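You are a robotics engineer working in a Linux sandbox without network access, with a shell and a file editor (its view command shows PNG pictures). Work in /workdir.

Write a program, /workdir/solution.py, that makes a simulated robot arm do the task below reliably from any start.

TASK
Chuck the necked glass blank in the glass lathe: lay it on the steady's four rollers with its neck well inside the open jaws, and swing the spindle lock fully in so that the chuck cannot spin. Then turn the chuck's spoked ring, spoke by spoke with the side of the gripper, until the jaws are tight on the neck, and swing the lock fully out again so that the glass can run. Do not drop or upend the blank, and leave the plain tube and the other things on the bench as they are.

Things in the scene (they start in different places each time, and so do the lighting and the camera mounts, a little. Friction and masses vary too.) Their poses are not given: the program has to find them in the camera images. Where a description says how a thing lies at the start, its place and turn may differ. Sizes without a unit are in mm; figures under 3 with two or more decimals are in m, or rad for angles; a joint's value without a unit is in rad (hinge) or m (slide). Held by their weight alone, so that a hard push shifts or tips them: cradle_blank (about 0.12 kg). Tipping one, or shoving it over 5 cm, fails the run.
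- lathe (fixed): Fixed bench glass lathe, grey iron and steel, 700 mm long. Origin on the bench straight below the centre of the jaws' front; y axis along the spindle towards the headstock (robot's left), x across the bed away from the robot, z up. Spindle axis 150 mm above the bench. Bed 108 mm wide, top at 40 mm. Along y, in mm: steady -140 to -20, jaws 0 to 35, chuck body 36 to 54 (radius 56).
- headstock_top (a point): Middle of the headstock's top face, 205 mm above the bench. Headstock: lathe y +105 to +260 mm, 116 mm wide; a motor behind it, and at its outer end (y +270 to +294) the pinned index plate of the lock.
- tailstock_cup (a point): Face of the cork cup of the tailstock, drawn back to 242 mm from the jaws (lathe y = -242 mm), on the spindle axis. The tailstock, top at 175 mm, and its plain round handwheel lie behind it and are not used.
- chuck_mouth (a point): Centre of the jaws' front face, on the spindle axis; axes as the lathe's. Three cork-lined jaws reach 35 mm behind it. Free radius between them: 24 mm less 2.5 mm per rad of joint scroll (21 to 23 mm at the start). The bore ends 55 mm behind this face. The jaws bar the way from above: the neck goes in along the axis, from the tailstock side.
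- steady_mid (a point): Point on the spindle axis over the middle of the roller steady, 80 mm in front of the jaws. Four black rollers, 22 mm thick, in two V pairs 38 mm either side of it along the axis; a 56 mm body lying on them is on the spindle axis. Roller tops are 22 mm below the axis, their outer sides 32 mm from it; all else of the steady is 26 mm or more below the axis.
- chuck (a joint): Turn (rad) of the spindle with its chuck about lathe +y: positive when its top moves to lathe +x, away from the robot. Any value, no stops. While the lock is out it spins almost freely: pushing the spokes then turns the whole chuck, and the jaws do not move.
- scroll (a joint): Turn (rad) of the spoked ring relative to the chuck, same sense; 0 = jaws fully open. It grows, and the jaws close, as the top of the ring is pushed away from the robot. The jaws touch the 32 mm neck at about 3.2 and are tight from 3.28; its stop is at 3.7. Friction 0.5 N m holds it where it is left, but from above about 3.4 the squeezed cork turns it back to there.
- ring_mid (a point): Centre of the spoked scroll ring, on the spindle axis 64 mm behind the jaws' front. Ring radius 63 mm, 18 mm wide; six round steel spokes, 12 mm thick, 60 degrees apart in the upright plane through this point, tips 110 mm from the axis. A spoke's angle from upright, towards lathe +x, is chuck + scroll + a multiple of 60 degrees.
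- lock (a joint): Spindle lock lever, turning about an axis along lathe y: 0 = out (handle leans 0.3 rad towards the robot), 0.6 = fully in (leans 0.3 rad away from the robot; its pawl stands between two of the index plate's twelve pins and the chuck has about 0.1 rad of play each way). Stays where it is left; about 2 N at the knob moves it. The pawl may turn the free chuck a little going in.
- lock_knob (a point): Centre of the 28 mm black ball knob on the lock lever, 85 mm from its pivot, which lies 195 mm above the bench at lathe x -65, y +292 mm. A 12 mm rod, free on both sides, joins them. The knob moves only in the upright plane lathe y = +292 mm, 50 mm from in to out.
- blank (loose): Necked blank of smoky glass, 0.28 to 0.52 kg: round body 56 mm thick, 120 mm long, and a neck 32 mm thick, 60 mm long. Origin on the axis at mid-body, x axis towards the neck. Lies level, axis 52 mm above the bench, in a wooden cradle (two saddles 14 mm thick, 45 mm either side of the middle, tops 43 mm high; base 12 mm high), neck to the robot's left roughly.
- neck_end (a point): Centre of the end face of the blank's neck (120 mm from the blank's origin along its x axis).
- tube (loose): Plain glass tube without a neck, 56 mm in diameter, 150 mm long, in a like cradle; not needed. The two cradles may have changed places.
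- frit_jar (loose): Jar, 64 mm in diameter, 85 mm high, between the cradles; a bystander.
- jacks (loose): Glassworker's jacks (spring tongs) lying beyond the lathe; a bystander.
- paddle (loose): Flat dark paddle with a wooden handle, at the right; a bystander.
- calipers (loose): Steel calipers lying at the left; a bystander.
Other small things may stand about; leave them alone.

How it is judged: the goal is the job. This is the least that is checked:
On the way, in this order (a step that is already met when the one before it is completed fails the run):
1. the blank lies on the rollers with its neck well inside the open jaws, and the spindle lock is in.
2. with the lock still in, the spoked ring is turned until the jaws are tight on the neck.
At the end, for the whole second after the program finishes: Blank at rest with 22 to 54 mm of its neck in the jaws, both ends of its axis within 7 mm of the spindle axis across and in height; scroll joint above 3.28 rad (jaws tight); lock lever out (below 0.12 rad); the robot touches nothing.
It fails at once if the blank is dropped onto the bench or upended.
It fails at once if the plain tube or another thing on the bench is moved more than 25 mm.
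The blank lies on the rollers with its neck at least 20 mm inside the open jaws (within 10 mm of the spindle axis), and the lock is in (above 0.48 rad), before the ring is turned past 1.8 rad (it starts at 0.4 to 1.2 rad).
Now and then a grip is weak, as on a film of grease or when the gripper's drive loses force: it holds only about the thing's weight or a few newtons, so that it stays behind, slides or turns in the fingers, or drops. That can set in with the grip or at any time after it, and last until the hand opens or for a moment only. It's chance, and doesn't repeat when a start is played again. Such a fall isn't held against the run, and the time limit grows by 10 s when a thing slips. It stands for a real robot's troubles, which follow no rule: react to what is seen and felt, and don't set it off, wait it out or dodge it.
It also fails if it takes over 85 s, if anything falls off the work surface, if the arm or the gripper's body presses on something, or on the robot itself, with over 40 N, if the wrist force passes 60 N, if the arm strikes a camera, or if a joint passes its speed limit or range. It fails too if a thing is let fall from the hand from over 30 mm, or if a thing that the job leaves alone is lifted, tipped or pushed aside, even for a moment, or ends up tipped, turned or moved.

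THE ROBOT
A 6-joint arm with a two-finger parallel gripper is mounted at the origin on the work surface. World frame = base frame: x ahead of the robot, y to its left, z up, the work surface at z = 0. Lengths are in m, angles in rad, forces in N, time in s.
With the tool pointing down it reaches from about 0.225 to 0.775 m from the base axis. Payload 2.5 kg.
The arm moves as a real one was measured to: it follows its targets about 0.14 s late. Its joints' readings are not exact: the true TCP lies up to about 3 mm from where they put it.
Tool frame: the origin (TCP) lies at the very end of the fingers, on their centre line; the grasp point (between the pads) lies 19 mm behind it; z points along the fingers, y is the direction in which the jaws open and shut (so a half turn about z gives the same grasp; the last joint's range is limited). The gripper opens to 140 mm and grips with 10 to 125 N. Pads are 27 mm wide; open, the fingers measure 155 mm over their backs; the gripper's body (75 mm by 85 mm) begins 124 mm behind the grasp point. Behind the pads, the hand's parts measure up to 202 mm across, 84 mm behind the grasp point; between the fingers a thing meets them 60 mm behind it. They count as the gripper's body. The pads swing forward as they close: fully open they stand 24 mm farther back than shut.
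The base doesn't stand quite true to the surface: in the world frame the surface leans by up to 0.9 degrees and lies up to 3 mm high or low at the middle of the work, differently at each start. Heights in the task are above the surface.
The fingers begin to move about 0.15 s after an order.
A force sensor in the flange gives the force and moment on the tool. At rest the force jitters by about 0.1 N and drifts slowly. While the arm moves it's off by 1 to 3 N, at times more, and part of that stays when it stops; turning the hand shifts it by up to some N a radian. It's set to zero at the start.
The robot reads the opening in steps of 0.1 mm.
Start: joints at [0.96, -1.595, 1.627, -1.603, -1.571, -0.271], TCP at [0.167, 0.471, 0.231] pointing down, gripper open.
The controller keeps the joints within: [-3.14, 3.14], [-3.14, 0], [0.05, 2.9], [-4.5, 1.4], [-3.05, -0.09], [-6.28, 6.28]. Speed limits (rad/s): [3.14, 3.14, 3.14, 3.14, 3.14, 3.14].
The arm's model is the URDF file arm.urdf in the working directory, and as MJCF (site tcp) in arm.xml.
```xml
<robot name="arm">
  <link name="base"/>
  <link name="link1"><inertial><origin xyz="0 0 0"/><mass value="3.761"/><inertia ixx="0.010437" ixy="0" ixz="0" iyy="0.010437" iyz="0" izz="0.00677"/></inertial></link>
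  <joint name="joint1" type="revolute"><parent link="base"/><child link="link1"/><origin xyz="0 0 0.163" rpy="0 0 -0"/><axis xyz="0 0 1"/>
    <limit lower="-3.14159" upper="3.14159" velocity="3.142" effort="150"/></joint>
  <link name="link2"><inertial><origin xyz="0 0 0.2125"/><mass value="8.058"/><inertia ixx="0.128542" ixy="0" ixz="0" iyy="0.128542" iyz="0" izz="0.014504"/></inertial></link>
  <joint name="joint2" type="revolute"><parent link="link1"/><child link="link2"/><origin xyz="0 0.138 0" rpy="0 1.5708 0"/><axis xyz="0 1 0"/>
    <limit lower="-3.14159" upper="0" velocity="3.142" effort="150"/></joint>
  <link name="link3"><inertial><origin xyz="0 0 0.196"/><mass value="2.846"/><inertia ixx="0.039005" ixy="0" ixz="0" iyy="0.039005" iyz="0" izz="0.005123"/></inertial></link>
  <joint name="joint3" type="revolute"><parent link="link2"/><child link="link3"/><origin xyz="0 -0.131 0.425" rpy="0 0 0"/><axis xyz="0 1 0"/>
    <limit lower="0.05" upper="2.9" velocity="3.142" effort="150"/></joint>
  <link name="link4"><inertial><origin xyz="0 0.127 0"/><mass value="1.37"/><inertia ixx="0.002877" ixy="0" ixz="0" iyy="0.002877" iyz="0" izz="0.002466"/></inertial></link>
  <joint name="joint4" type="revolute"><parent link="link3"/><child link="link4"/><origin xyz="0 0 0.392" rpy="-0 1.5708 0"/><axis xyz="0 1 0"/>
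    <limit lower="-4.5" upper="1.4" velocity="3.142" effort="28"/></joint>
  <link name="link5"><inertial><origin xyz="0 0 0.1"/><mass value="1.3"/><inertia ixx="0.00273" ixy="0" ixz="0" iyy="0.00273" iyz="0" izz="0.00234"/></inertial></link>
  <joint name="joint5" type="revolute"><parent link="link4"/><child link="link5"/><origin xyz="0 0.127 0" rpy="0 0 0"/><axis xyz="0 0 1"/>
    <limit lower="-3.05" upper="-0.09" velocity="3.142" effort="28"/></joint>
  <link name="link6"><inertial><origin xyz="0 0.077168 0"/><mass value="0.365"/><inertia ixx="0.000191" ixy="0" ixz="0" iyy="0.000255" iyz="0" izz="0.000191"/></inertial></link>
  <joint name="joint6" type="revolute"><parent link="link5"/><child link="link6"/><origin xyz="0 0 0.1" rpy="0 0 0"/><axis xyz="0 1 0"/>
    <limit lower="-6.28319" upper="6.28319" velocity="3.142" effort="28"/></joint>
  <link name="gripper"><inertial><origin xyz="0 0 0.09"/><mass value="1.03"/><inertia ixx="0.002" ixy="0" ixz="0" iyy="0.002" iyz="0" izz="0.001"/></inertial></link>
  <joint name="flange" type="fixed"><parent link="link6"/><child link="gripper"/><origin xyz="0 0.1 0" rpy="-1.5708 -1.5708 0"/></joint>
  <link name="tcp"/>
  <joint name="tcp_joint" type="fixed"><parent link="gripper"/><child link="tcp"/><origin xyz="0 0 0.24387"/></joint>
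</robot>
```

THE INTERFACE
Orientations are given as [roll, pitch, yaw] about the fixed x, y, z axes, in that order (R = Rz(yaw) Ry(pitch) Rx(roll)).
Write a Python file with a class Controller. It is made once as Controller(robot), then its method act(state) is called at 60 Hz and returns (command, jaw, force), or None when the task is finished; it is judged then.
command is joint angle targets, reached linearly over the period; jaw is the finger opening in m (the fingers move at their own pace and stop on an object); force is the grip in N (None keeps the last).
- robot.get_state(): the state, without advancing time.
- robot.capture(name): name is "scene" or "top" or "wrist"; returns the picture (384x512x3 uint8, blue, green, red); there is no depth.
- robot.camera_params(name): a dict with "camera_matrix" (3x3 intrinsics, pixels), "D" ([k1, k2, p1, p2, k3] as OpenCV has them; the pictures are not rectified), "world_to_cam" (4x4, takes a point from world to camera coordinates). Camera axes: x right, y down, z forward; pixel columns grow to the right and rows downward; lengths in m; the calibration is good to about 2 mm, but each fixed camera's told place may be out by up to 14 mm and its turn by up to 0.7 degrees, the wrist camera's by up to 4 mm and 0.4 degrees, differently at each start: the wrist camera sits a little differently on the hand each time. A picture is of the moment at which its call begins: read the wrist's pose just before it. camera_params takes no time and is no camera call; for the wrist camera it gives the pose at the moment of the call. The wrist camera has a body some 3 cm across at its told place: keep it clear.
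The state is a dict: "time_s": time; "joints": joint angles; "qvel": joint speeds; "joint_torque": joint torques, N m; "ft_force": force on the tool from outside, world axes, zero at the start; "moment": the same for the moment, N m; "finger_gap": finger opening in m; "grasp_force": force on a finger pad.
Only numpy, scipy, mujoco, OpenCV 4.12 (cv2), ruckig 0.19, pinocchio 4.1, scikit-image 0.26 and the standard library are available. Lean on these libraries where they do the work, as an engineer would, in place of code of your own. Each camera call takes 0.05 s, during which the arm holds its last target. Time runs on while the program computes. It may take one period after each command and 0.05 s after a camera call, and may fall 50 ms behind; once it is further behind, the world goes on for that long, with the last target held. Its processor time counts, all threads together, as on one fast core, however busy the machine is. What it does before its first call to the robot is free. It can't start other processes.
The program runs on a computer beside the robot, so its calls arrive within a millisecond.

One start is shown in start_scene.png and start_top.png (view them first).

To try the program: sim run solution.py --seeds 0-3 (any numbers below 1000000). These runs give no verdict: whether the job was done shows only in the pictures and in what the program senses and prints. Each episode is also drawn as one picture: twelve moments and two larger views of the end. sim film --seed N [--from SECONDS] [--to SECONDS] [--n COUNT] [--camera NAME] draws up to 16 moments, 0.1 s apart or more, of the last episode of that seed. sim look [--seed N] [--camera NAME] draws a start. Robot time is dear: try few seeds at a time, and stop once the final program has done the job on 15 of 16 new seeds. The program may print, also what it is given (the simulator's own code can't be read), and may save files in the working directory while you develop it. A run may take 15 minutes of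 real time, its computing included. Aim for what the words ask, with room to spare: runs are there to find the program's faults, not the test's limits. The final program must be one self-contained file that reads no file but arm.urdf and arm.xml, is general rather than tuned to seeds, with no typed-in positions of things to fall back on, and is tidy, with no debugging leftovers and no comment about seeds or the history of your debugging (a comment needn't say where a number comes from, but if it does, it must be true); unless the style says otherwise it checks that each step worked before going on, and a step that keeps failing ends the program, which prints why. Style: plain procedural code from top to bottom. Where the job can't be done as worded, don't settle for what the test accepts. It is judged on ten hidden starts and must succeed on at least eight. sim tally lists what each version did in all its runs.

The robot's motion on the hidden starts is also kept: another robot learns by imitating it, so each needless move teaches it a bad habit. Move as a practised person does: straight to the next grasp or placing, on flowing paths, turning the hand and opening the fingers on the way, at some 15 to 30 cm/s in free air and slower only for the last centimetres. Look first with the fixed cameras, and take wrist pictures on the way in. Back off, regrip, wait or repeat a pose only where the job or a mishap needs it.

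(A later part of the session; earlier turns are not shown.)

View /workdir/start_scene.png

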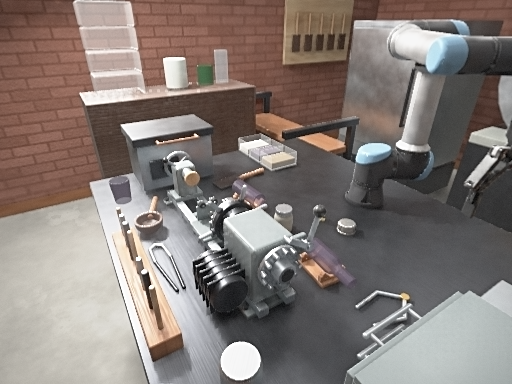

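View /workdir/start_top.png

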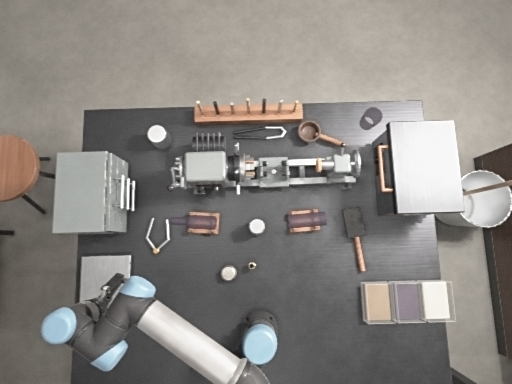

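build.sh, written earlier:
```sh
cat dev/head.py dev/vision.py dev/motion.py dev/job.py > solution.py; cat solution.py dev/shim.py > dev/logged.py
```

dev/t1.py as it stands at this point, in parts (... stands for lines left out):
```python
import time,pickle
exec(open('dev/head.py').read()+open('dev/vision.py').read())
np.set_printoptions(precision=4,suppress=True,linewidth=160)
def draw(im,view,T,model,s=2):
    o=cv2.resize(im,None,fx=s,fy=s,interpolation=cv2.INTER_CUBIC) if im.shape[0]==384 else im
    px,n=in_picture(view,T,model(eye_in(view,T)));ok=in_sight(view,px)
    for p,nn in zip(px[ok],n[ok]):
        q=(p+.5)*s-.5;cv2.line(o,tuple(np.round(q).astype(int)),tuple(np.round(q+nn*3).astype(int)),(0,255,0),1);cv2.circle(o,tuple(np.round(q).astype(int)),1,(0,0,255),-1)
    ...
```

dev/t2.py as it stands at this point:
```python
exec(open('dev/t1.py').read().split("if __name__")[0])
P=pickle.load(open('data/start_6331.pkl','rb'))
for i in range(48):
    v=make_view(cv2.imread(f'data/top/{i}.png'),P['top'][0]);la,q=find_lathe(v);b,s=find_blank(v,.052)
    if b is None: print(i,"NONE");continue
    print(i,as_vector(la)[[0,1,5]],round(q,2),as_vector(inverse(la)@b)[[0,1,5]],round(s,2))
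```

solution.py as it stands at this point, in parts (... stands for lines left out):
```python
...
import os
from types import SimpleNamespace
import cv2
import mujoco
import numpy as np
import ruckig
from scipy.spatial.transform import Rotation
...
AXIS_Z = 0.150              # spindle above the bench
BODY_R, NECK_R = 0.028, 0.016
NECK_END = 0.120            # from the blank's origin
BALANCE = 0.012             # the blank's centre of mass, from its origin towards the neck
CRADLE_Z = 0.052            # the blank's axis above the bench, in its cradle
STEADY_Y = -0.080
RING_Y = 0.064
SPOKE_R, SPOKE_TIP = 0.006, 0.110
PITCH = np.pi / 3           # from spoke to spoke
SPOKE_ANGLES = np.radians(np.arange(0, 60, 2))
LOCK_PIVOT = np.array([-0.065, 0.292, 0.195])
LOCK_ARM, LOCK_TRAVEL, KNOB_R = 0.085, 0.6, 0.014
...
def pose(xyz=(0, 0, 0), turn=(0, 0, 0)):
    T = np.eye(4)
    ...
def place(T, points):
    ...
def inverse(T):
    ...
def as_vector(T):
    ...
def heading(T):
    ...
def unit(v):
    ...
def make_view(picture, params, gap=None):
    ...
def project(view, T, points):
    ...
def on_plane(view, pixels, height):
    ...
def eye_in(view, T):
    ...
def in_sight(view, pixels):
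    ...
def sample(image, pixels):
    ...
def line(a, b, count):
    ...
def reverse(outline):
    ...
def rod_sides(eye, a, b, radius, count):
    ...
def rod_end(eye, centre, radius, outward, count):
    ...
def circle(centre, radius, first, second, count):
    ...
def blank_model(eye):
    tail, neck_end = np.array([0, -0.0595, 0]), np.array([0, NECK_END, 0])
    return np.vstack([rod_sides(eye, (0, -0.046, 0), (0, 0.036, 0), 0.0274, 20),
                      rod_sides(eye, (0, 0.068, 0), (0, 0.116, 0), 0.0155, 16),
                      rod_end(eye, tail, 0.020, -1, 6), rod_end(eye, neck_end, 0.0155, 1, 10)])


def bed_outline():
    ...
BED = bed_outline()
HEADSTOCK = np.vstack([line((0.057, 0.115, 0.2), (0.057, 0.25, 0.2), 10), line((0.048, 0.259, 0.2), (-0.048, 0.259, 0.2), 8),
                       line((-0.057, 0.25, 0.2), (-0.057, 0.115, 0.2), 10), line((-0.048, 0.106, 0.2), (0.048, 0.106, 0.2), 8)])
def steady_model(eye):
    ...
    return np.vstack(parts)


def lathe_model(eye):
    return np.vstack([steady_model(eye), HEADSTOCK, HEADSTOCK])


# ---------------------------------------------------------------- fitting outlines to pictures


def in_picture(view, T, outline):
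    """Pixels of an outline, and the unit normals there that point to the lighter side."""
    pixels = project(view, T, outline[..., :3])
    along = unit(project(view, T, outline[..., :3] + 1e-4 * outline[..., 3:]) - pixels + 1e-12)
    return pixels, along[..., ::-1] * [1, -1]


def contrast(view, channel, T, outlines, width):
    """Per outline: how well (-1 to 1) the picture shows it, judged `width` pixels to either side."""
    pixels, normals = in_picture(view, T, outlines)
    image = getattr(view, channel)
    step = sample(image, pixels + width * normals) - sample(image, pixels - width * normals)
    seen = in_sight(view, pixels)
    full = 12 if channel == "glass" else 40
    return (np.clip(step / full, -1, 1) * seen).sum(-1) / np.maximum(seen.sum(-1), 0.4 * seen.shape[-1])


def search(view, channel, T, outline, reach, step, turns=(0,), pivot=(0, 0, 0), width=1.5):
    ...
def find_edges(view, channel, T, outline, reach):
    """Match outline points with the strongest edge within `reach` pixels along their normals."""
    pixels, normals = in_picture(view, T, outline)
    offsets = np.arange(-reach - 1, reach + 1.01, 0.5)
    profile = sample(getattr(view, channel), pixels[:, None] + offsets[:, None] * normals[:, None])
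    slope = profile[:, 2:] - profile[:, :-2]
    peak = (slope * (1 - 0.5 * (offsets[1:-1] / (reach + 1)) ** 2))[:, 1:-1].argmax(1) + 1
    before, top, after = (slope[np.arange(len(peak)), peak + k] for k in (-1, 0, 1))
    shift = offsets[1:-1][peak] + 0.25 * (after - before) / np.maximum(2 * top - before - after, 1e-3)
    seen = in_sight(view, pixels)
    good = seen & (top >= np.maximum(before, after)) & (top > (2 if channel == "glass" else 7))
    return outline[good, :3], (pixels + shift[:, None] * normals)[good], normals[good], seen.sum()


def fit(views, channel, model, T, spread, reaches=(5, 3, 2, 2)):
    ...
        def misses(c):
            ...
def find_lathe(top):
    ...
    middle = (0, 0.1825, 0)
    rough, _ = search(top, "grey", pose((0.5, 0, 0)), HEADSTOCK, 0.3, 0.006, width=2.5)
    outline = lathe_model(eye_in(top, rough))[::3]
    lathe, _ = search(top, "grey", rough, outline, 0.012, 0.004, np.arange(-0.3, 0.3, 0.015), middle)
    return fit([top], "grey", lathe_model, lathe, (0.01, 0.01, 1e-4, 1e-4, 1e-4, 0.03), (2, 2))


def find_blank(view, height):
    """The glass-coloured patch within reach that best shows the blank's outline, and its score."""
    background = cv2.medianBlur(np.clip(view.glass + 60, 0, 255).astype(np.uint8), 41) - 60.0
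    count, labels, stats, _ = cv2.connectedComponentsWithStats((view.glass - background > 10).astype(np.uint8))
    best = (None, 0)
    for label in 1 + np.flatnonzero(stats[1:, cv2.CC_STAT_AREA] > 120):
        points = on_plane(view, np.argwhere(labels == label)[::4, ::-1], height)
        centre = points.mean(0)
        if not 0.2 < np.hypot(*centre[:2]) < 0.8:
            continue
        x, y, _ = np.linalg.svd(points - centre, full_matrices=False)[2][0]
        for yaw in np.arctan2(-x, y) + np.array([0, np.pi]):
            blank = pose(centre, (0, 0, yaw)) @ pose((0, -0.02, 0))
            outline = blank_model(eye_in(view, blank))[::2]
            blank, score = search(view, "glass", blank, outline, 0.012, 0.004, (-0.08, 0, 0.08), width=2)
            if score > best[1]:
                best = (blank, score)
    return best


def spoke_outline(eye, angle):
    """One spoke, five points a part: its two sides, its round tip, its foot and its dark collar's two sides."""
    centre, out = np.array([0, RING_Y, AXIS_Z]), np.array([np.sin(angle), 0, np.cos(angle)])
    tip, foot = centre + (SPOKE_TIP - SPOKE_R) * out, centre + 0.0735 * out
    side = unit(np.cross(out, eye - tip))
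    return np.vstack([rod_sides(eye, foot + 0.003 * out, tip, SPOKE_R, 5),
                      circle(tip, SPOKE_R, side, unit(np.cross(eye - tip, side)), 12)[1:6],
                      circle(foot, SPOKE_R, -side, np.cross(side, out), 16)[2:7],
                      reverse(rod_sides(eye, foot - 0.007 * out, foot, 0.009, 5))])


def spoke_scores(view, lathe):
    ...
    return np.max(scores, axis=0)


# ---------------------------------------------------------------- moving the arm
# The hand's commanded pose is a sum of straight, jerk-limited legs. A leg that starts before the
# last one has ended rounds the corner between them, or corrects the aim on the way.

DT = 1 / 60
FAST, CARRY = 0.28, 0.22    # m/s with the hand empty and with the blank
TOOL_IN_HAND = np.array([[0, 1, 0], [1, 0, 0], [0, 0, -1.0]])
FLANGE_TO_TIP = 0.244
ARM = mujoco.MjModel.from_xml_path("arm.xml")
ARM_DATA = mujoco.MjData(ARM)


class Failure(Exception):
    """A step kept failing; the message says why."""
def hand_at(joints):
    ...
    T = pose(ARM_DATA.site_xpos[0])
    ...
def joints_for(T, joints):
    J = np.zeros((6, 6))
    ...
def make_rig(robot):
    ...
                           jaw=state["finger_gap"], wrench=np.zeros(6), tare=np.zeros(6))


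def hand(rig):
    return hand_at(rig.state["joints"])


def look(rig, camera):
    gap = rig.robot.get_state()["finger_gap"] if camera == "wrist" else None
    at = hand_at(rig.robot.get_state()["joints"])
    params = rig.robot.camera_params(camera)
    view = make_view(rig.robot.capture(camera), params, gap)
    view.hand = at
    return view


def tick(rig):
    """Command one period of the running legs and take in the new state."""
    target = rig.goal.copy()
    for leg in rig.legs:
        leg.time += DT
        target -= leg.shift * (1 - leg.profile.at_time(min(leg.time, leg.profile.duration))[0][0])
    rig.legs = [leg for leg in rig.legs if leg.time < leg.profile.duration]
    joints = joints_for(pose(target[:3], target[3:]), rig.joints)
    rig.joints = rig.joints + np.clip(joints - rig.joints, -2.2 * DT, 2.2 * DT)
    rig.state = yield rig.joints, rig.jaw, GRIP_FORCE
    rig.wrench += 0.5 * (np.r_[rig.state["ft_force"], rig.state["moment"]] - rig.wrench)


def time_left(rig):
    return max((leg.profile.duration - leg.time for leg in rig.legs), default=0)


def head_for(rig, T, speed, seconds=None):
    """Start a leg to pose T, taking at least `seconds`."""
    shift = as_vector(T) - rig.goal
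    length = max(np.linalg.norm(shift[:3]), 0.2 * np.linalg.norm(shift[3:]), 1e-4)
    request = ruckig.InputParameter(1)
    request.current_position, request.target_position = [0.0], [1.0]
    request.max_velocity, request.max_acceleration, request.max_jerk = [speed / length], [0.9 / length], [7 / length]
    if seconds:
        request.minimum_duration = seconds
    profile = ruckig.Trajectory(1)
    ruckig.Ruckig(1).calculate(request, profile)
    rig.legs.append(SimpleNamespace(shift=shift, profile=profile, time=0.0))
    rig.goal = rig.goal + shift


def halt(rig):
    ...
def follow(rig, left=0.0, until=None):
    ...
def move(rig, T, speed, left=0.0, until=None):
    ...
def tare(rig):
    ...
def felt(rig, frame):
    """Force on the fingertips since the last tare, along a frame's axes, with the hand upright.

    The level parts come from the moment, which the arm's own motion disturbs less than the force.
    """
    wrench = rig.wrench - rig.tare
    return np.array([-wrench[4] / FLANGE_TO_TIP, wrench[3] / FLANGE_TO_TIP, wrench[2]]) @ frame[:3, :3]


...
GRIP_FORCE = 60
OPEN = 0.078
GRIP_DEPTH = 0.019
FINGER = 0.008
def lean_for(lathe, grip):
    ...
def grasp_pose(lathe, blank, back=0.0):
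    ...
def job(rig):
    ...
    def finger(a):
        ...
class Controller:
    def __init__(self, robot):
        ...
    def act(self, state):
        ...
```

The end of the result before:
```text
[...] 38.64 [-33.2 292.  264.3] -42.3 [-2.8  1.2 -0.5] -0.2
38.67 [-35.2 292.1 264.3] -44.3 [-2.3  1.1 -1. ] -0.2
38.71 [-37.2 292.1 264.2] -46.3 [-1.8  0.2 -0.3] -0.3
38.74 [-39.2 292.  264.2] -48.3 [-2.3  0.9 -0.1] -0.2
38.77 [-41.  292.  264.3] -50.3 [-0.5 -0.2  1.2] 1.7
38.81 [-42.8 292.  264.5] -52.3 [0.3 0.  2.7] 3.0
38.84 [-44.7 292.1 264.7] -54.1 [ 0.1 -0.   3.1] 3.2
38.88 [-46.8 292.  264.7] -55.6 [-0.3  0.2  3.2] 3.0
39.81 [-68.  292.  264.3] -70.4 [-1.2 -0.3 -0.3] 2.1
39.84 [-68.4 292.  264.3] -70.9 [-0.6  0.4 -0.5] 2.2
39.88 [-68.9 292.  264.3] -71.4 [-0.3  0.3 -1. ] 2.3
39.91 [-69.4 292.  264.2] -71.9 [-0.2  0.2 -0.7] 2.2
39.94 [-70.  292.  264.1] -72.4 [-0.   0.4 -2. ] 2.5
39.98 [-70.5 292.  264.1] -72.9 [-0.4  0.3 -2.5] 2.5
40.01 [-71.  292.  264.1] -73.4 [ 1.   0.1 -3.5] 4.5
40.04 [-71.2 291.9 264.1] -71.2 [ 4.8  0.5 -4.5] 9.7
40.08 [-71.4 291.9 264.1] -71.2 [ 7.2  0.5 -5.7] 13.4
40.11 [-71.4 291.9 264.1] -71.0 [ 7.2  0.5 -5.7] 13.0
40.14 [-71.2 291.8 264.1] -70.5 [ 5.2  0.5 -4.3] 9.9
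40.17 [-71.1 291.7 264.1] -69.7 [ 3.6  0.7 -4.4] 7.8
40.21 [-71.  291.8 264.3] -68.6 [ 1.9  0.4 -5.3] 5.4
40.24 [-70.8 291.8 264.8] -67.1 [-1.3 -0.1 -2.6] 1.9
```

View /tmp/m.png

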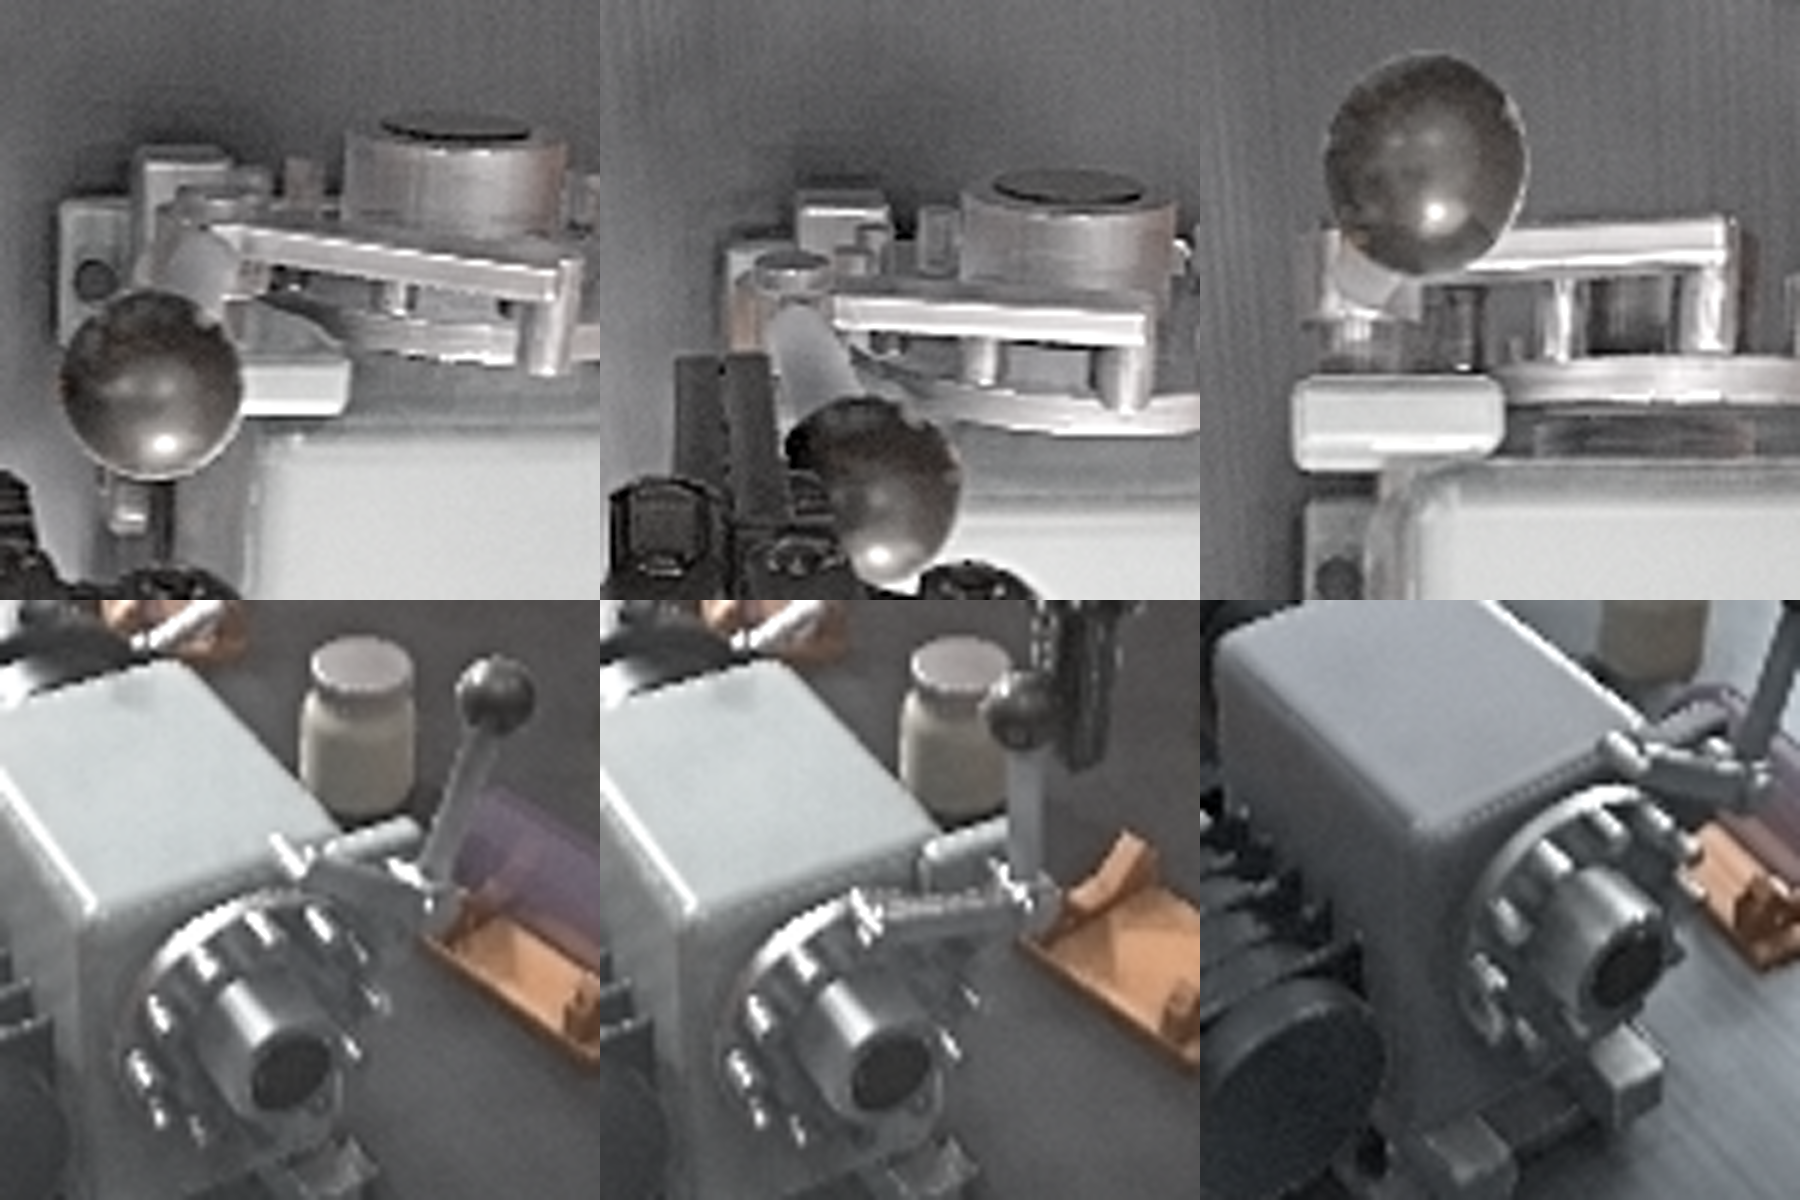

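```bash
cd /workdir; python3 - <<'E'
s=open('dev/vision.py').read()
s=s.replace("0.0274, 20)","BODY_R, 20)").replace("0.0155, 16)","NECK_R, 16)").replace("neck_end, 0.0155, 1","neck_end, NECK_R, 1")
s=s.replace("    seen = in_sight(view, pixels)\n    good","    shift -= GLASS_EDGE_BIAS if channel == \"glass\" else 0\n    seen = in_sight(view, pixels)\n    good")
s=s.replace("# ---------------------------------------------------------------- fitting outlines to pictures\n","# ---------------------------------------------------------------- fitting outlines to pictures\n\nGLASS_EDGE_BIAS = 0.3       # pixels by which the colour edge lies inside the glass's true outline\n")
a=s.index("def find_blank");b=s.index("def spoke_outline")
s=s[:a]+'''def blank_score(view, blank):
    """How well a picture shows the blank: the worse of body and neck, so the plain tube scores low."""
    outline = blank_model(eye_in(view, blank))
    return min(contrast(view, "glass", blank, part[None], 2)[0] for part in (outline[:40], outline[40:72]))


def find_blank(view, heights, reach=0.012, turns=(-0.08, 0, 0.08)):
    """The best match for the blank among the glass-coloured patches within the arm's reach, or None."""
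    width = 2 if view.gap is None else 4
    background = cv2.medianBlur(np.clip(view.glass + 60, 0, 255).astype(np.uint8), 41 if view.gap is None else 201)
    _, labels, stats, _ = cv2.connectedComponentsWithStats((view.glass + 50 > background).astype(np.uint8))
    best, best_score = None, 0.4
    for label in 1 + np.flatnonzero(stats[1:, cv2.CC_STAT_AREA] > 30 * width ** 2):
        pixels = np.argwhere(labels == label)[::4, ::-1]
        for height in heights:
            points = on_plane(view, pixels, height)
            centre = points.mean(0)
            if not 0.2 < np.hypot(*centre[:2]) < 0.8:
                continue
            x, y, _ = np.linalg.svd(points - centre, full_matrices=False)[2][0]
            for yaw in np.arctan2(-x, y) + np.array([0, np.pi]):
                blank = pose(centre, (0, 0, yaw)) @ pose((0, -0.02, 0))
                outline = blank_model(eye_in(view, blank))[::2]
                blank, _ = search(view, "glass", blank, outline, reach, 0.004, turns, width=width)
                blank, _ = fit([view], "glass", blank_model, blank, (0.01, 0.01, 0.001 * width ** 2, 0.003, 1e-4, 0.1), (width, 2))
                score = blank_score(view, blank)
                if score > best_score:
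                    best, best_score = blank, score
    return best


'''+s[b:]
open('dev/vision.py','w').write(s)

s=open('dev/motion.py').read()
s=s.replace("FLANGE_TO_TIP = 0.244","MOMENT_LEVER = 0.335        # from the fingertips to the point that the moment is given about").replace("FLANGE_TO_TIP","MOMENT_LEVER")
a=s.index("def look");b=s.index("    rig.legs = [leg for")
s=s[:a]+'''def look(rig, camera):
    """Take a picture. The target stands still meanwhile, so it leads by half that time before and after."""
    yield from tick(rig, DT + CAMERA_TIME / 2)
    state, params = rig.robot.get_state(), rig.robot.camera_params(camera)
    view = make_view(rig.robot.capture(camera), params, state["finger_gap"] if camera == "wrist" else None)
    view.hand = hand_at(state["joints"])
    for leg in rig.legs:
        leg.time += CAMERA_TIME / 2
    return view


def tick(rig, seconds=DT):
    """Command one period of the running legs and take in the new state."""
    target = rig.goal.copy()
    for leg in rig.legs:
        leg.time += seconds
        target -= leg.shift * (1 - leg.profile.at_time(min(leg.time, leg.profile.duration))[0][0])
'''+s[b:]
s=s.replace("DT = 1 / 60\n","DT = 1 / 60\nCAMERA_TIME = 0.05\nGRIP_FORCE = 60\n")
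s=s.replace('''def head_for(rig, T, speed, seconds=None):
    """Start a leg to pose T, taking at least `seconds`."""''','''def head_for(rig, T, speed):
    """Start a leg to pose T."""''').replace("    if seconds:\n        request.minimum_duration = seconds\n","")
open('dev/motion.py','w').write(s)
E
cat > dev/job.py <<'E'
# ---------------------------------------------------------------- the blank

OPEN = 0.078                # finger opening round the blank's body
GRIP_DEPTH = 0.019          # from the grasp point to the TCP
CLEAR_Z = 0.305             # fingertips above all of the lathe
ENTRY_Y = -0.138            # the blank's origin when its neck is lined up in front of the jaws
HOVER = 0.0025              # the blank's height above the rollers while the neck goes in
LEVEL_BLANK = (0.01, 0.01, 0.004, 0.003, 1e-4, 0.1)     # spreads for `fit`
LOOSE_BLANK = (0.01, 0.01, 0.015, 0.2, 1e-4, 0.1)
LATHE_SPREAD = (0.01, 0.01, 0.005, 0.008, 0.008, 0.03)


def without_roll(blank):
    """The same pose of the round blank, with its x axis level."""
    return pose(blank[:3, 3], (0, 0, heading(blank))) @ pose(turn=(np.arcsin(blank[2, 1]), 0, 0))


def in_lathe(lathe, T):
    return place(inverse(lathe), T[:3, 3])


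def on_spindle(lathe, blank, within):
    """Whether both ends of the blank lie near the spindle's axis, the neck towards the jaws."""
    ends = place(inverse(lathe) @ blank, [(0, -0.06, 0), (0, NECK_END, 0)])
    return ends[1, 1] > ends[0, 1] and abs(ends[:, [0, 2]] - [0, AXIS_Z]).max() < within


def grasp_pose(lathe, blank, back=0.0):
    """The hand round the blank's balance point, or `back` from there; beside the lathe it leans away."""
    grip = without_roll(blank) @ pose((0, BALANCE, 0))
    x, y, z = in_lathe(lathe, grip)
    bulk = SPOKE_TIP if abs(y - RING_Y) < 0.05 else 0.07 if y > 0 else 0.055
    lean = np.clip((bulk + 0.085 + x) / 0.09, 0, 0.38 if z > 0.042 else 0.15) if x < -0.06 else 0
    return grip @ pose(turn=(0, -lean * (grip[:3, 0] @ lathe[:3, 0]), 0)) @ pose((0, 0, back - GRIP_DEPTH))


def slipped_out(rig):
    return rig.state["finger_gap"] < 0.047


def let_go(rig):
    rig.jaw = OPEN
    yield from follow(rig, -1.0, lambda: rig.state["finger_gap"] > 0.066)


def pick(rig, lathe, blank, spread):
    """Come down on the blank, correcting the aim by wrist pictures, and grip it.

    Returns the lathe, shifted as the blank turned out to be, and the blank's pose, or None for it.
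    """
    rig.jaw = OPEN
    head_for(rig, grasp_pose(lathe, blank, 0.125), FAST)
    for left in (0.4, -0.2):
        yield from follow(rig, left)
        views = [(yield from look(rig, "wrist"))]
        outline = blank_model(eye_in(views[0], blank))[::2]
        seen, _ = search(views[0], "glass", blank, outline, 0.035, 0.0035, width=4)
        seen, share = fit(views, "glass", blank_model, seen, spread)
        print('#b1', as_vector(seen), share, blank_score(views[0], seen))
        if share > 0.4:
            break
    else:
        return None
    head_for(rig, grasp_pose(lathe, seen, 0.125), FAST)
    yield from follow(rig, 0.28)
    yield from move(rig, grasp_pose(lathe, seen, 0.02), 0.18, 0.55)
    views.append((yield from look(rig, "wrist")))
    seen, share = fit(views[-1:], "glass", blank_model, seen, spread)
    print('#b2', as_vector(seen), share)
    head_for(rig, grasp_pose(lathe, seen, 0.02), FAST)
    tare(rig)
    blocked = lambda: felt(rig, lathe)[2] > 10
    if (yield from follow(rig, 0.24, blocked)) or (yield from move(rig, grasp_pose(lathe, seen), 0.08, 0.0, blocked)):
        print("The fingers were stopped on the way down to the blank.")
        return None
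    for _ in range(2):
        rig.jaw = 0.0
        yield from follow(rig, -0.8, lambda: rig.state["grasp_force"] > 0.6 * GRIP_FORCE or slipped_out(rig))
        print('#grip', rig.state['time_s'], rig.state['finger_gap'], rig.state['grasp_force'])
        if slipped_out(rig):
            return None
        if rig.state["grasp_force"] > 0.5 * GRIP_FORCE:
            return seen
        print("The grip is weak; gripping again.")
        yield from let_go(rig)
    return None


def check_hold(view, hold):
    """The blank's pose in the hand as a wrist picture shows it, or None."""
    blank, share = fit([view], "glass", blank_model, view.hand @ hold, (0.005, 0.005, 0.005, 0.003, 1e-4, 0.02))
    loose, loose_share = fit([view], "glass", blank_model, blank, LOOSE_BLANK)
    print('#hold', as_vector(inverse(view.hand) @ blank), round(share, 2), as_vector(inverse(view.hand) @ loose), round(loose_share, 2))
    if share < 0.6 or abs(as_vector(inverse(blank) @ loose)[3]) > 0.04:
        guesses = [view.hand @ pose((hold[0, 3], y, z), (pitch, 0, 0)) @ pose((0, -BALANCE, 0))
                   for y in (-0.03, -0.015, 0, 0.015, 0.03) for z in (0.005, 0.019) for pitch in np.arange(-0.8, 0.81, 0.2)]
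        guess = max(guesses + [loose], key=lambda T: contrast(view, "glass", T, blank_model(eye_in(view, T))[None], 5)[0])
        blank, share = fit([view], "glass", blank_model, guess, LOOSE_BLANK, (8, 5, 3, 2, 2))
        print('#moved in hand', as_vector(inverse(view.hand) @ blank), share)
    if share < 0.4:
        return None
    hold = inverse(view.hand) @ blank
    return without_roll(hold)


def carry(rig, lathe, blank, hold):
    """Lift the blank and bring it over the steady, finding the lathe exactly on the way.

    Returns the lathe and the blank's pose in the hand, which is None if the blank was lost.
    """
    def holding_at(x, y, z):
        return lathe @ pose((x, y, z)) @ inverse(hold)

    lost = lambda: slipped_out(rig)
    x, y, z = in_lathe(lathe, blank)
    if (yield from move(rig, grasp_pose(lathe, blank, max(0.15 - z, 0.04)), CARRY, 0.35, lost)):
        return lathe, None
    if x < -0.06:
        corner = (min(x, -0.19), -0.08, 0.18) if y > ENTRY_Y else (min(x, -0.14), (y + ENTRY_Y) / 2, 0.18)
        if (yield from move(rig, holding_at(*corner), CARRY, 0.35, lost)):
            return lathe, None
    head_for(rig, holding_at(0, ENTRY_Y, 0.185), 0.16)
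    views = []
    for left in (0.85, 0.45):
        if (yield from follow(rig, left, lost)):
            return lathe, None
        views.append((yield from look(rig, "wrist")))
        seen = lathe
        if len(views) == 1:
            seen, _ = search(views[0], "grey", lathe, steady_model(eye_in(views[0], lathe))[::2], 0.018, 0.003, width=2.5)
        seen, share = fit(views, "grey", steady_model, seen, LATHE_SPREAD)
        print('#lathe', as_vector(seen @ pose((0, -.08, .15))), share)
        if share > 0.35:
            lathe = seen
        yield from tick(rig)
        hold = check_hold(views[-1], hold)
        if hold is None:
            return lathe, None
        head_for(rig, holding_at(0, ENTRY_Y, 0.185), CARRY)
    yield from follow(rig, 0.2)
    return lathe, hold


def insert(rig, lathe, hold, start_y):
    """Lower the blank to just above the rollers, slide its neck into the jaws and set it down."""
    def holding_at(y, z):
        return lathe @ pose((0, y, z)) @ inverse(hold)

    def blank_now():
        return in_lathe(lathe, hand(rig) @ hold)

    tare(rig)
    lost = lambda: slipped_out(rig)
    touches = lambda: felt(rig, lathe)[2] > 4.5 or lost()
    blocked = lambda: np.linalg.norm(felt(rig, lathe) * [1, 1.5, 0.6]) > 12 or lost()
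    height = AXIS_Z + HOVER
    if (yield from move(rig, holding_at(start_y, height), 0.06, 0.05, touches)):
        height = blank_now()[2] + 0.0015
        print('#touch early', height)
    for _ in range(3):
        if lost():
            return False
        head_for(rig, holding_at(start_y, height), 0.05)
        if not (yield from move(rig, holding_at(STEADY_Y, height), 0.06, 0.0, blocked)):
            break
        print("The neck did not go in; feeling for the rollers.")
        yield from move(rig, holding_at(start_y, height + 0.002), 0.06, -0.1, lost)
        tare(rig)
        yield from move(rig, holding_at(start_y, AXIS_Z - 0.012), 0.015, -0.1, touches)
        height = blank_now()[2] + 0.0015
    else:
        raise Failure("the neck does not go into the jaws")
    print('#slide force', felt(rig, lathe))
    hit = yield from move(rig, holding_at(STEADY_Y, height - 0.010), 0.012, -0.1, touches)
    print('#set', rig.state['time_s'], hit, blank_now(), felt(rig, lathe))
    return not lost()


def find_again(rig, lathe, home):
    """Open the hand and look for the blank until it lies still."""
    yield from let_go(rig)
    heights = lathe[2, 3] + np.array([BODY_R, CRADLE_Z, 0.1, AXIS_Z])
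    here = hand(rig)
    upright = lambda z: pose((*here[:2, 3], z), (0, 0, heading(here)))
    stations = [(upright(max(here[2, 3] + 0.02, 0.16)), "wrist"), (upright(CLEAR_Z), "wrist"), (upright(CLEAR_Z), "top"),
                (pose((*home[:2, 3], CLEAR_Z)), "top")]
    for station, camera in stations:
        yield from move(rig, station, FAST, -0.1)
        before = None
        for _ in range(8):
            view = yield from look(rig, camera)
            blank = find_blank(view, heights, 0.024, np.arange(-0.2, 0.21, 0.1))
            print('#again', rig.state['time_s'], camera, None if blank is None else as_vector(blank))
            if blank is None:
                break
            if before is not None and np.linalg.norm((blank - before)[:2, 3]) < 0.003:
                return blank
            before = blank
    raise Failure("the blank is nowhere to be seen at rest")


def load_blank(rig, lathe, blank):
    """Lay the blank on the rollers with its neck in the jaws. Returns the lathe's exact pose."""
    home = hand(rig)
    for attempt in range(4):
        if attempt:
            blank = yield from find_again(rig, lathe, home)
            above = grasp_pose(lathe, blank, 0.125)
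            if np.linalg.norm((above - hand(rig))[:2, 3]) > 0.05:
                yield from move(rig, pose((0, 0, CLEAR_Z - hand(rig)[2, 3])) @ hand(rig), FAST, 0.25)
                yield from move(rig, pose((0, 0, CLEAR_Z - above[2, 3])) @ above, FAST, 0.25)
        seen = yield from pick(rig, lathe, blank, LOOSE_BLANK if attempt else LEVEL_BLANK)
        if seen is None:
            continue
        if not attempt:     # the top camera's error is much the same for the blank and the lathe
            lathe = pose((seen - blank)[:3, 3] * [1, 1, 0]) @ lathe
        hold = pose((0, -BALANCE, GRIP_DEPTH))
        start_y = ENTRY_Y
        if on_spindle(lathe, seen, 0.012):
            start_y = in_lathe(lathe, seen)[1]
            hold = check_hold((yield from look(rig, "wrist")), hold)
        else:
            lathe, hold = yield from carry(rig, lathe, seen, hold)
        if hold is None or not (yield from insert(rig, lathe, hold, start_y)):
            print("The blank slipped.")
            continue
        yield from let_go(rig)
        yield from move(rig, lathe @ pose((0, -0.06, 0.29)), FAST, 0.55)
        view = yield from look(rig, "wrist")
        blank, share = fit([view], "glass", blank_model, lathe @ pose((0, STEADY_Y, AXIS_Z)), (0.005, 0.02, 0.002, 0.01, 1e-4, 0.03), (10, 5, 2, 2))
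        depth = in_lathe(lathe, blank)[1] + NECK_END
        print('#seated', as_vector(inverse(lathe) @ blank), share)
        if share > 0.4 and on_spindle(lathe, blank, 0.006) and 0.028 < depth < 0.052:
            print(f"The blank lies on the rollers, its neck {depth * 1000:.0f} mm in the jaws.")
            # The fingers centre what they hold, so any sideways offset seen is the wrist camera's own.
            return pose(-hold[0, 3] * lathe[:3, 0]) @ lathe
        print("The blank does not lie right on the rollers.")
    raise Failure("the blank could not be laid in the lathe")


# ---------------------------------------------------------------- the lock and the ring
# Both are pushed with the back of a finger, the hand shut and upright.

FINGER = 0.008              # from the middle of the shut hand to the back of a finger
KNOB_OUT, KNOB_IN = LOCK_PIVOT[0] + LOCK_ARM * np.sin([-LOCK_TRAVEL / 2, LOCK_TRAVEL / 2])
PUSH_Z = 0.077              # fingertips above the spindle's axis during a stroke
OVER_SPOKES = 0.272
STROKE_END = 0.6            # the pushed spoke's angle from upright when a stroke ends
TIGHT_TORQUE = 1.2


def swing_lock(rig, lathe, start, end):
    """Push the knob from x = start towards x = end until it stops. Returns how far short it stopped."""
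    way = np.sign(end - start)
    y, z = LOCK_PIVOT[1], LOCK_PIVOT[2] + LOCK_ARM - 0.016

    def behind(x, dy=0.0, dz=0.0):
        return lathe @ pose((x - way * (KNOB_R + FINGER), y + dy, z + dz))

    yield from move(rig, behind(start - way * 0.02, -0.04, 0.022), FAST, 0.35)
    yield from move(rig, behind(start - way * 0.012), 0.15, 0.15)
    tare(rig)
    stopped = lambda: -way * felt(rig, lathe)[0] > 7
    hit = yield from move(rig, behind(start + way * (0.022 if way > 0 else 0.04)), 0.06, 0.16, stopped)
    hit = hit or (yield from move(rig, behind(end + way * 0.012), 0.028, -0.1, stopped))
    x = in_lathe(lathe, hand(rig))[0] + way * (KNOB_R + FINGER)
    print('#lock', rig.state['time_s'], hit, way * (end - x))
    yield from move(rig, behind(x - way * 0.018, -0.015, 0.022), 0.15, 0.25)
    return way * (end - x) if hit else np.inf


def finger_x(angle):
    """Where the hand is across the lathe when it touches a spoke at this angle."""
    if angle < 0:
        return (SPOKE_TIP - SPOKE_R) * np.sin(angle) - SPOKE_R - FINGER
    return (PUSH_Z * np.sin(angle) - SPOKE_R) / np.cos(angle) - FINGER


def spoke_angle(x):
    """The reverse of finger_x."""
    angles = np.linspace(-0.9, 0.9, 37)
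    return np.interp(x, [finger_x(angle) for angle in angles], angles)


def read_spokes(rig, lathe):
    """Come over the ring and return the angle of the spoke to push."""
    yield from move(rig, lathe @ pose((-0.06, RING_Y, 0.28)), FAST, 0.1)
    for _ in range(3):
        scores = spoke_scores((yield from look(rig, "wrist")), lathe)
        print('#spokes', np.round(scores, 1))
        if scores.max() > np.median(scores) + 0.3:
            return (SPOKE_ANGLES[scores.argmax()] + 0.72) % PITCH - 0.72
        yield from move(rig, hand(rig) @ pose((0.02, -0.04, 0.0)), FAST, -0.1)
    raise Failure("the spokes cannot be made out")


def stroke(rig, lathe, angle, end, speed):
    """Dip behind the spoke at `angle` and push it to `end`, or until it is tight.

    Returns the angle reached and the torques (N m) felt on the way.
    """
    def at(x, z):
        return lathe @ pose((x, RING_Y, z))

    x = finger_x(angle) - 0.013
    yield from move(rig, at(x, OVER_SPOKES), FAST, 0.25)
    tare(rig)
    dip = AXIS_Z + min(PUSH_Z, (SPOKE_TIP - SPOKE_R) * np.cos(min(angle, 0)) - 0.012)
    torques = []
    if not (yield from move(rig, at(x, dip), 0.12, 0.12, lambda: felt(rig, lathe)[2] > 10)):
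        tare(rig)

        def tight():
            force, (x, _, z) = felt(rig, lathe), in_lathe(lathe, hand(rig))
            now = spoke_angle(x)
            height = (SPOKE_TIP - SPOKE_R) * np.cos(now) if now < 0 else z - AXIS_Z
            torques.append(force[2] * (x + FINGER) - force[0] * height)
            return min(torques[-5:]) > TIGHT_TORQUE or force[0] < -28

        yield from move(rig, at(finger_x(end), AXIS_Z + PUSH_Z), speed, -0.08, tight)
    x = in_lathe(lathe, hand(rig))[0]
    print('#stroke', round(rig.state['time_s'], 2), angle, spoke_angle(x), np.round(torques[::4], 2))
    yield from move(rig, at(x - 0.022, OVER_SPOKES), 0.18, 0.25)
    return spoke_angle(x), torques


def lock_spindle(rig, lathe):
    """Swing the lock in. If the pawl lands on a pin, turn the free chuck by half a pin's pitch."""
    start = KNOB_OUT
    for _ in range(3):
        short = yield from swing_lock(rig, lathe, start, KNOB_IN)
        if short < 0.007:
            print("The lock is in.")
            return
        if np.isfinite(short):
            print("The pawl stands on a pin; turning the chuck a little.")
            start = KNOB_IN - short
            angle = yield from read_spokes(rig, lathe)
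            yield from stroke(rig, lathe, angle, angle + np.pi / 12, 0.04)
    raise Failure("the lock does not go in")


def tighten(rig, lathe):
    """Push spoke after spoke until the ring resists with TIGHT_TORQUE."""
    angle = yield from read_spokes(rig, lathe)
    turned = 0.0
    for _ in range(6):
        reached, torques = yield from stroke(rig, lathe, angle, STROKE_END, 0.07)
        turned += reached - angle
        if torques and min(torques[-5:]) > TIGHT_TORQUE:
            print(f"The jaws are tight after {turned:.2f} rad.")
            return
        angle = reached - PITCH
    raise Failure("the jaws do not get tight")


def job(rig):
    top = yield from look(rig, "top")
    lathe, share = find_lathe(top)
    blank = find_blank(top, [CRADLE_Z])
    if share < 0.4 or blank is None:
        raise Failure("the lathe or the blank cannot be found")
    print('#top', as_vector(lathe), share, as_vector(inverse(lathe) @ blank), blank_score(top, blank))
    lathe = yield from load_blank(rig, lathe, blank)
    rig.jaw = 0.0
    yield from lock_spindle(rig, lathe)
    yield from tighten(rig, lathe)
    for _ in range(2):
        if (yield from swing_lock(rig, lathe, KNOB_IN, KNOB_OUT)) < 0.007:
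            print("The lock is out; the job is done.")
            yield from follow(rig, -0.2)
            return
    raise Failure("the lock does not come out")


class Controller:
    def __init__(self, robot):
        self.steps = job(make_rig(robot))
        self.started = False

    def act(self, state):
        try:
            command = self.steps.send(state if self.started else None)
        except StopIteration:
            return None
        except Failure as failure:
            print("Stopped:", failure)
            return None
        self.started = True
        return command
E
sh dev/build.sh
cat > dev/t2.py <<'E'
exec(open('solution.py').read());import pickle
P=pickle.load(open('data/start_6331.pkl','rb'));r=[]
for i in range(48):
    v=make_view(cv2.imread(f'data/top/{i}.png'),P['top'][0]);b=find_blank(v,[.052])
    if b is None: print(i,'none');continue
    s=blank_score(v,b);u=project(v,b,[(0,.03,0)])[0];cv2.circle(v.glass,tuple(u.astype(int)),30,float(np.median(v.glass)),-1)
    c=find_blank(v,[.052]);r.append((i,round(float(s),2),None if c is None else round(float(blank_score(v,c)),2)))
print(r)
E
python3 dev/t2.py; sim run dev/logged.py --seeds 0-2
```

```text
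[(0, 0.78, 0.52), (1, 0.95, 0.51), (2, 0.78, 0.49), (3, 0.95, 0.5), (4, 0.84, 0.5), (5, 0.92, 0.42), (6, 0.78, 0.42), (7, 0.87, 0.54), (8, 0.88, None), (9, 0.89, None), (10, 0.74, 0.45), (11, 0.87, None), (12, 0.9, 0.52), (13, 0.7, None), (14, 0.98, 0.44), (15, 0.76, 0.41), (16, 0.76, 0.45), (17, 0.84, 0.43), (18, 0.94, 0.48), (19, 0.87, None), (20, 0.68, 0.42), (21, 0.7, None), (22, 0.75, None), (23, 0.64, None), (24, 0.76, 0.44), (25, 0.8, 0.45), (26, 0.84, 0.41), (27, 0.78, 0.54), (28, 0.92, 0.54), (29, 0.86, 0.46), (30, 0.91, 0.41), (31, 0.8, 0.43), (32, 0.72, None), (33, 0.78, 0.44), (34, 0.68, None), (35, 0.81, None), (36, 0.74, None), (37, 0.92, 0.54), (38, 0.81, None), (39, 0.9, 0.47), (40, 0.83, 0.46), (41, 0.72, None), (42, 0.87, 0.55), (43, 0.79, None), (44, 0.97, 0.52), (45, 0.87, 0.43), (46, 0.82, 0.48), (47, 0.82, 0.49)]
seed 0: ran (35.12 s, 0.15 s of it while the program computed)
  peaks (forces smoothed over 0.04 s; joint_speed as a share of its limit): {'wrist_N': 55.64, 'joint_speed': 0.3}
  printed:
    #top [ 0.6558 -0.0392 -0.      0.      0.     -0.0901] 0.8380281690140845 [-0.2317  0.1762  0.0524 -0.     -0.      0.2266] 0.7619503021240235
    #b1 [ 0.4373  0.1526  0.0534 -0.0001 -0.      0.133 ] 0.6615384615384615 0.9988862991333007
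    #b2 [ 0.4372  0.1538  0.0584 -0.0004 -0.      0.1385] 0.6477272727272727
    #grip 3.25 0.05319600000000001 59.914568066596985
    #lathe [ 0.6478 -0.1179  0.1513 -0.0024  0.005  -0.0859] 0.6621621621621622
    #hold [ 0.0014 -0.0119  0.0164 -0.0003 -0.      0.0027] 0.48 [ 0.0017 -0.0116  0.0154 -0.0422 -0.0001  0.0011] 0.77
    #moved in hand [ 0.0017 -0.0116  0.0153 -0.0436  0.0001  0.0011] 0.7083333333333334
    #lathe [ 0.6477 -0.1178  0.1512 -0.0039  0.0025 -0.0846] 0.6470588235294118
    #hold [ 0.0018 -0.0116  0.0152 -0.0437 -0.      0.0018] 0.67 [ 0.0015 -0.0115  0.015  -0.0507 -0.0001 -0.0027] 0.71
    #slide force [-1.0758 -4.2718 11.2961]
    #set 8.3333 True [ 0.0004 -0.0836  0.1535] [-1.0562 -4.2795 11.5458]
    #seated [-0.0002 -0.0859  0.1499  0.0023  0.      0.0051] 0.5909090909090909
    The blank lies on the rollers, its neck 34 mm in the jaws.
    #lock 11.9 True 0.020410229335171677
    The pawl stands on a pin; turning the chuck a little.
    #spokes [0.8 0.7 0.5 0.5 0.5 0.7 0.5 0.5 0.5 0.6 0.5 0.3 0.4 0.3 0.3 0.5 0.6 0.6 0.6 0.5 0.5 0.9 1.  1.1 1.2 1.3 1.5 1.4 1.2 1.1]
    #stroke 15.23 -0.13962634015954611 0.10911542309366036 [-0.    0.04  0.07  0.06  0.04  0.05  0.03  0.03  0.04  0.14  0.03  0.03  0.03  0.02  0.02  0.01  0.03 -0.01]
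    #lock 17.65 True 0.0009146967479730719
    The lock is in.
    #spokes [1.1 1.2 1.2 1.4 1.7 1.6 1.6 1.3 0.9 0.9 0.9 0.9 0.8 0.7 0.7 0.6 0.6 0.7 0.8 0.7 0.6 0.7 0.8 0.7 0.5 0.7 0.9 1.1 0.8 0.8]
    #stroke 21.0 0.13962634015954634 0.5783883906220131 [0.   0.01 0.03 0.03 0.02 0.01 0.01 0.34 0.03 0.56 0.53 0.53 0.54 0.55 0.5  0.49]
    #stroke 24.27 -0.46880916057458455 0.5766580771091441 [ 0.02  0.01  0.05  0.01  0.01 -0.02  0.02  0.43  0.49  0.49  0.46  0.48  0.49  0.44  0.42  0.46  0.49  0.51  0.55  0.55  0.55  0.55  0.55  0.54  0.55  0.52  0.54  0.54]
    #stroke 27.53 -0.47053947408745356 0.5720578153026075 [ 0.   -0.02  0.05  0.04  0.01 -0.01 -0.02  0.44  0.55  0.51  0.51  0.5   0.48  0.5   0.44  0.45  0.48  0.51  0.55  0.55  0.55  0.55  0.55  0.55  0.56  0.61  0.69  0.76]
    #stroke 29.85 -0.47513973589399017 -0.1335703277314614 [-0.   -0.    0.03  0.03  0.04  0.04 -0.02  0.58  0.8   0.94  1.03  1.11  1.17  1.26]
    The jaws are tight after 2.87 rad.
    #lock 33.0833 True -0.004213149327300644
    The lock is out; the job is done.
    key 6331
seed 1: ran (27.86 s, 0.16 s of it while the program computed)
  peaks (forces smoothed over 0.04 s; joint_speed as a share of its limit): {'wrist_N': 20.74, 'joint_speed': 0.27}
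  printed:
    #top [ 0.64    0.0282 -0.      0.      0.      0.0683] 0.7464788732394366 [-0.1962  0.1856  0.0528  0.     -0.     -0.1042] 0.9513622283935547
    #b1 [ 0.4403  0.1808  0.0513 -0.0001  0.     -0.0383] 0.7096774193548387 0.997325325012207
    #b2 [ 0.4395  0.1824  0.0547 -0.0003  0.     -0.0458] 0.7159090909090909
    #grip 3.2583 0.05319600000000001 60.06329655647278
    #lathe [ 0.6579 -0.0695  0.1483 -0.0039  0.0121  0.0752] 0.6382978723404256
    #hold [-0.0018 -0.0117  0.0188 -0.0004 -0.      0.005 ] 0.6 [-0.0019 -0.0114  0.0179 -0.0331 -0.0001  0.007 ] 0.77
    #lathe [ 0.6582 -0.0694  0.1479 -0.0083  0.0169  0.0702] 0.6428571428571429
    #hold [-0.0019 -0.0118  0.0191 -0.0006 -0.      0.004 ] 0.58 [-0.0023 -0.0115  0.0182 -0.0441 -0.0001  0.0036] 0.83
    #moved in hand [-0.0021 -0.0114  0.0181 -0.0408  0.      0.0047] 0.7291666666666666
    #slide force [-6.8747 -3.7783 11.4834]
    #set 8.175 True [-0.0004 -0.0835  0.1529] [-6.8436 -3.7543 11.538 ]
    #seated [-0.001  -0.0838  0.1516 -0.0013  0.     -0.0002] 0.48863636363636365
    The blank lies on the rollers, its neck 36 mm in the jaws.
    #lock 12.475 True 0.0005600945853413489
    The lock is in.
    #spokes [0.5 0.6 0.6 0.7 0.7 0.6 0.6 0.5 0.7 0.7 0.7 0.9 0.9 1.  1.  1.3 1.4 1.5 1.3 1.2 1.3 1.  1.3 1.3 1.2 1.  1.1 0.9 0.9 0.8]
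    #stroke 16.46 -0.4537856055185254 0.5781002102643348 [-0.01  0.02  0.02  0.03 -0.01  0.02 -0.    0.2   0.07  0.53  0.52  0.5   0.47  0.49  0.48  0.5   0.43  0.54  0.55  0.55  0.56  0.55  0.53  0.55  0.55  0.55  0.53  0.52]
    #stroke 19.73 -0.46909734093226285 0.5777505995999462 [0.   0.08 0.09 0.06 0.05 0.03 0.02 0.51 0.53 0.51 0.5  0.52 0.52 0.48 0.48 0.47 0.51 0.52 0.55 0.54 0.54 0.54 0.53 0.52 0.54 0.51 0.5  0.51]
    #stroke 22.62 -0.4694469515966514 0.33694392960154107 [0.05 0.1  0.09 0.06 0.03 0.02 0.04 0.49 0.5  0.49 0.49 0.48 0.51 0.49 0.51 0.56 0.63 0.7  0.84 0.95 1.06 1.18 1.29]
    The jaws are tight after 2.89 rad.
    #lock 25.825 True -0.0036488514752258533
    The lock is out; the job is done.
    key 1157
seed 2: stopped at 25.57 s: the force at the wrist passed 60 N (25.57 s, 0.15 s of it while the program computed)
  peaks (forces smoothed over 0.04 s; joint_speed as a share of its limit): {'wrist_N': 60.77, 'joint_speed': 0.24}
  printed:
    #top [ 0.5956  0.0282 -0.      0.     -0.     -0.0705] 0.8697183098591549 [-0.1948  0.1415  0.0522  0.     -0.     -0.1656] 0.7836114168167114
    #b1 [ 0.4047  0.1739  0.0516 -0.0001  0.     -0.2433] 0.6825396825396826 1.0
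    #b2 [ 0.404   0.1756  0.0532 -0.0004  0.     -0.2435] 0.5
    #grip 3.15 0.05332800000000001 59.78447735309601
    #lathe [ 0.5825 -0.0561  0.1492  0.001  -0.0087 -0.0802] 0.6524822695035462
    #hold [ 0.0026 -0.012   0.0177 -0.0004 -0.      0.008 ] 0.64 [ 0.0017 -0.0117  0.0179 -0.037  -0.0001 -0.0024] 0.67
    #lathe [ 0.5834 -0.0565  0.1467  0.0027 -0.0128 -0.069 ] 0.6737588652482269
    #hold [ 0.002  -0.0122  0.0192 -0.0009 -0.      0.003 ] 0.62 [ 0.0019 -0.0119  0.0187 -0.0282 -0.     -0.0003] 0.75
    The neck did not go in; feeling for the rollers.
    #slide force [ 0.0184  0.4038 -0.5694]
    #set 8.9 True [-0.0002 -0.0803  0.154 ] [-2.6502 -0.5497  6.079 ]
    #seated [-0.0012 -0.0818  0.1519 -0.0032  0.     -0.0022] 0.6590909090909091
    The blank lies on the rollers, its neck 38 mm in the jaws.
    #lock 13.25 True -0.0009072785854785589
    The lock is in.
    #spokes [1.3 1.4 1.9 1.8 1.6 1.3 1.1 0.9 0.9 0.8 0.7 0.7 0.7 0.7 0.7 0.8 0.8 0.8 0.8 0.8 0.8 0.8 0.8 0.8 0.6 0.8 0.9 0.9 1.  1. ]
    #stroke 16.65 0.06981317007977317 0.5759511310151522 [-0.    0.    0.02  0.02  0.01  0.    0.    0.01  0.14  0.58  0.56  0.57  0.61  0.58  0.57  0.54  0.53]
    #stroke 19.92 -0.47124642018144547 0.5756316465685105 [0.   0.1  0.09 0.07 0.08 0.07 0.05 0.47 0.56 0.52 0.51 0.48 0.42 0.39 0.37 0.39 0.44 0.48 0.53 0.53 0.53 0.53 0.53 0.53 0.54 0.53 0.51 0.48]
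    #stroke 23.2 -0.4715659046280871 0.5738464538795847 [-0.03  0.07  0.05  0.04  0.03 -0.01 -0.04  0.38  0.49  0.46  0.47  0.44  0.42  0.34  0.38  0.38  0.41  0.48  0.54  0.54  0.55  0.56  0.57  0.55  0.59  0.64  0.68  0.75  0.77]
    #stroke 25.55 -0.47335109731701297 -0.11302808277641066 [0.04 0.09 0.11 0.06 0.02 0.05 0.04 0.59 0.78 0.87 0.96 1.05 1.1  1.16 2.8 ]
seed 0 drawn, picture: /workdir/pics/film_8_0.png
seed 1 drawn, picture: /workdir/pics/film_8_1.png
seed 2 drawn, picture: /workdir/pics/film_8_2.png
3 run
```

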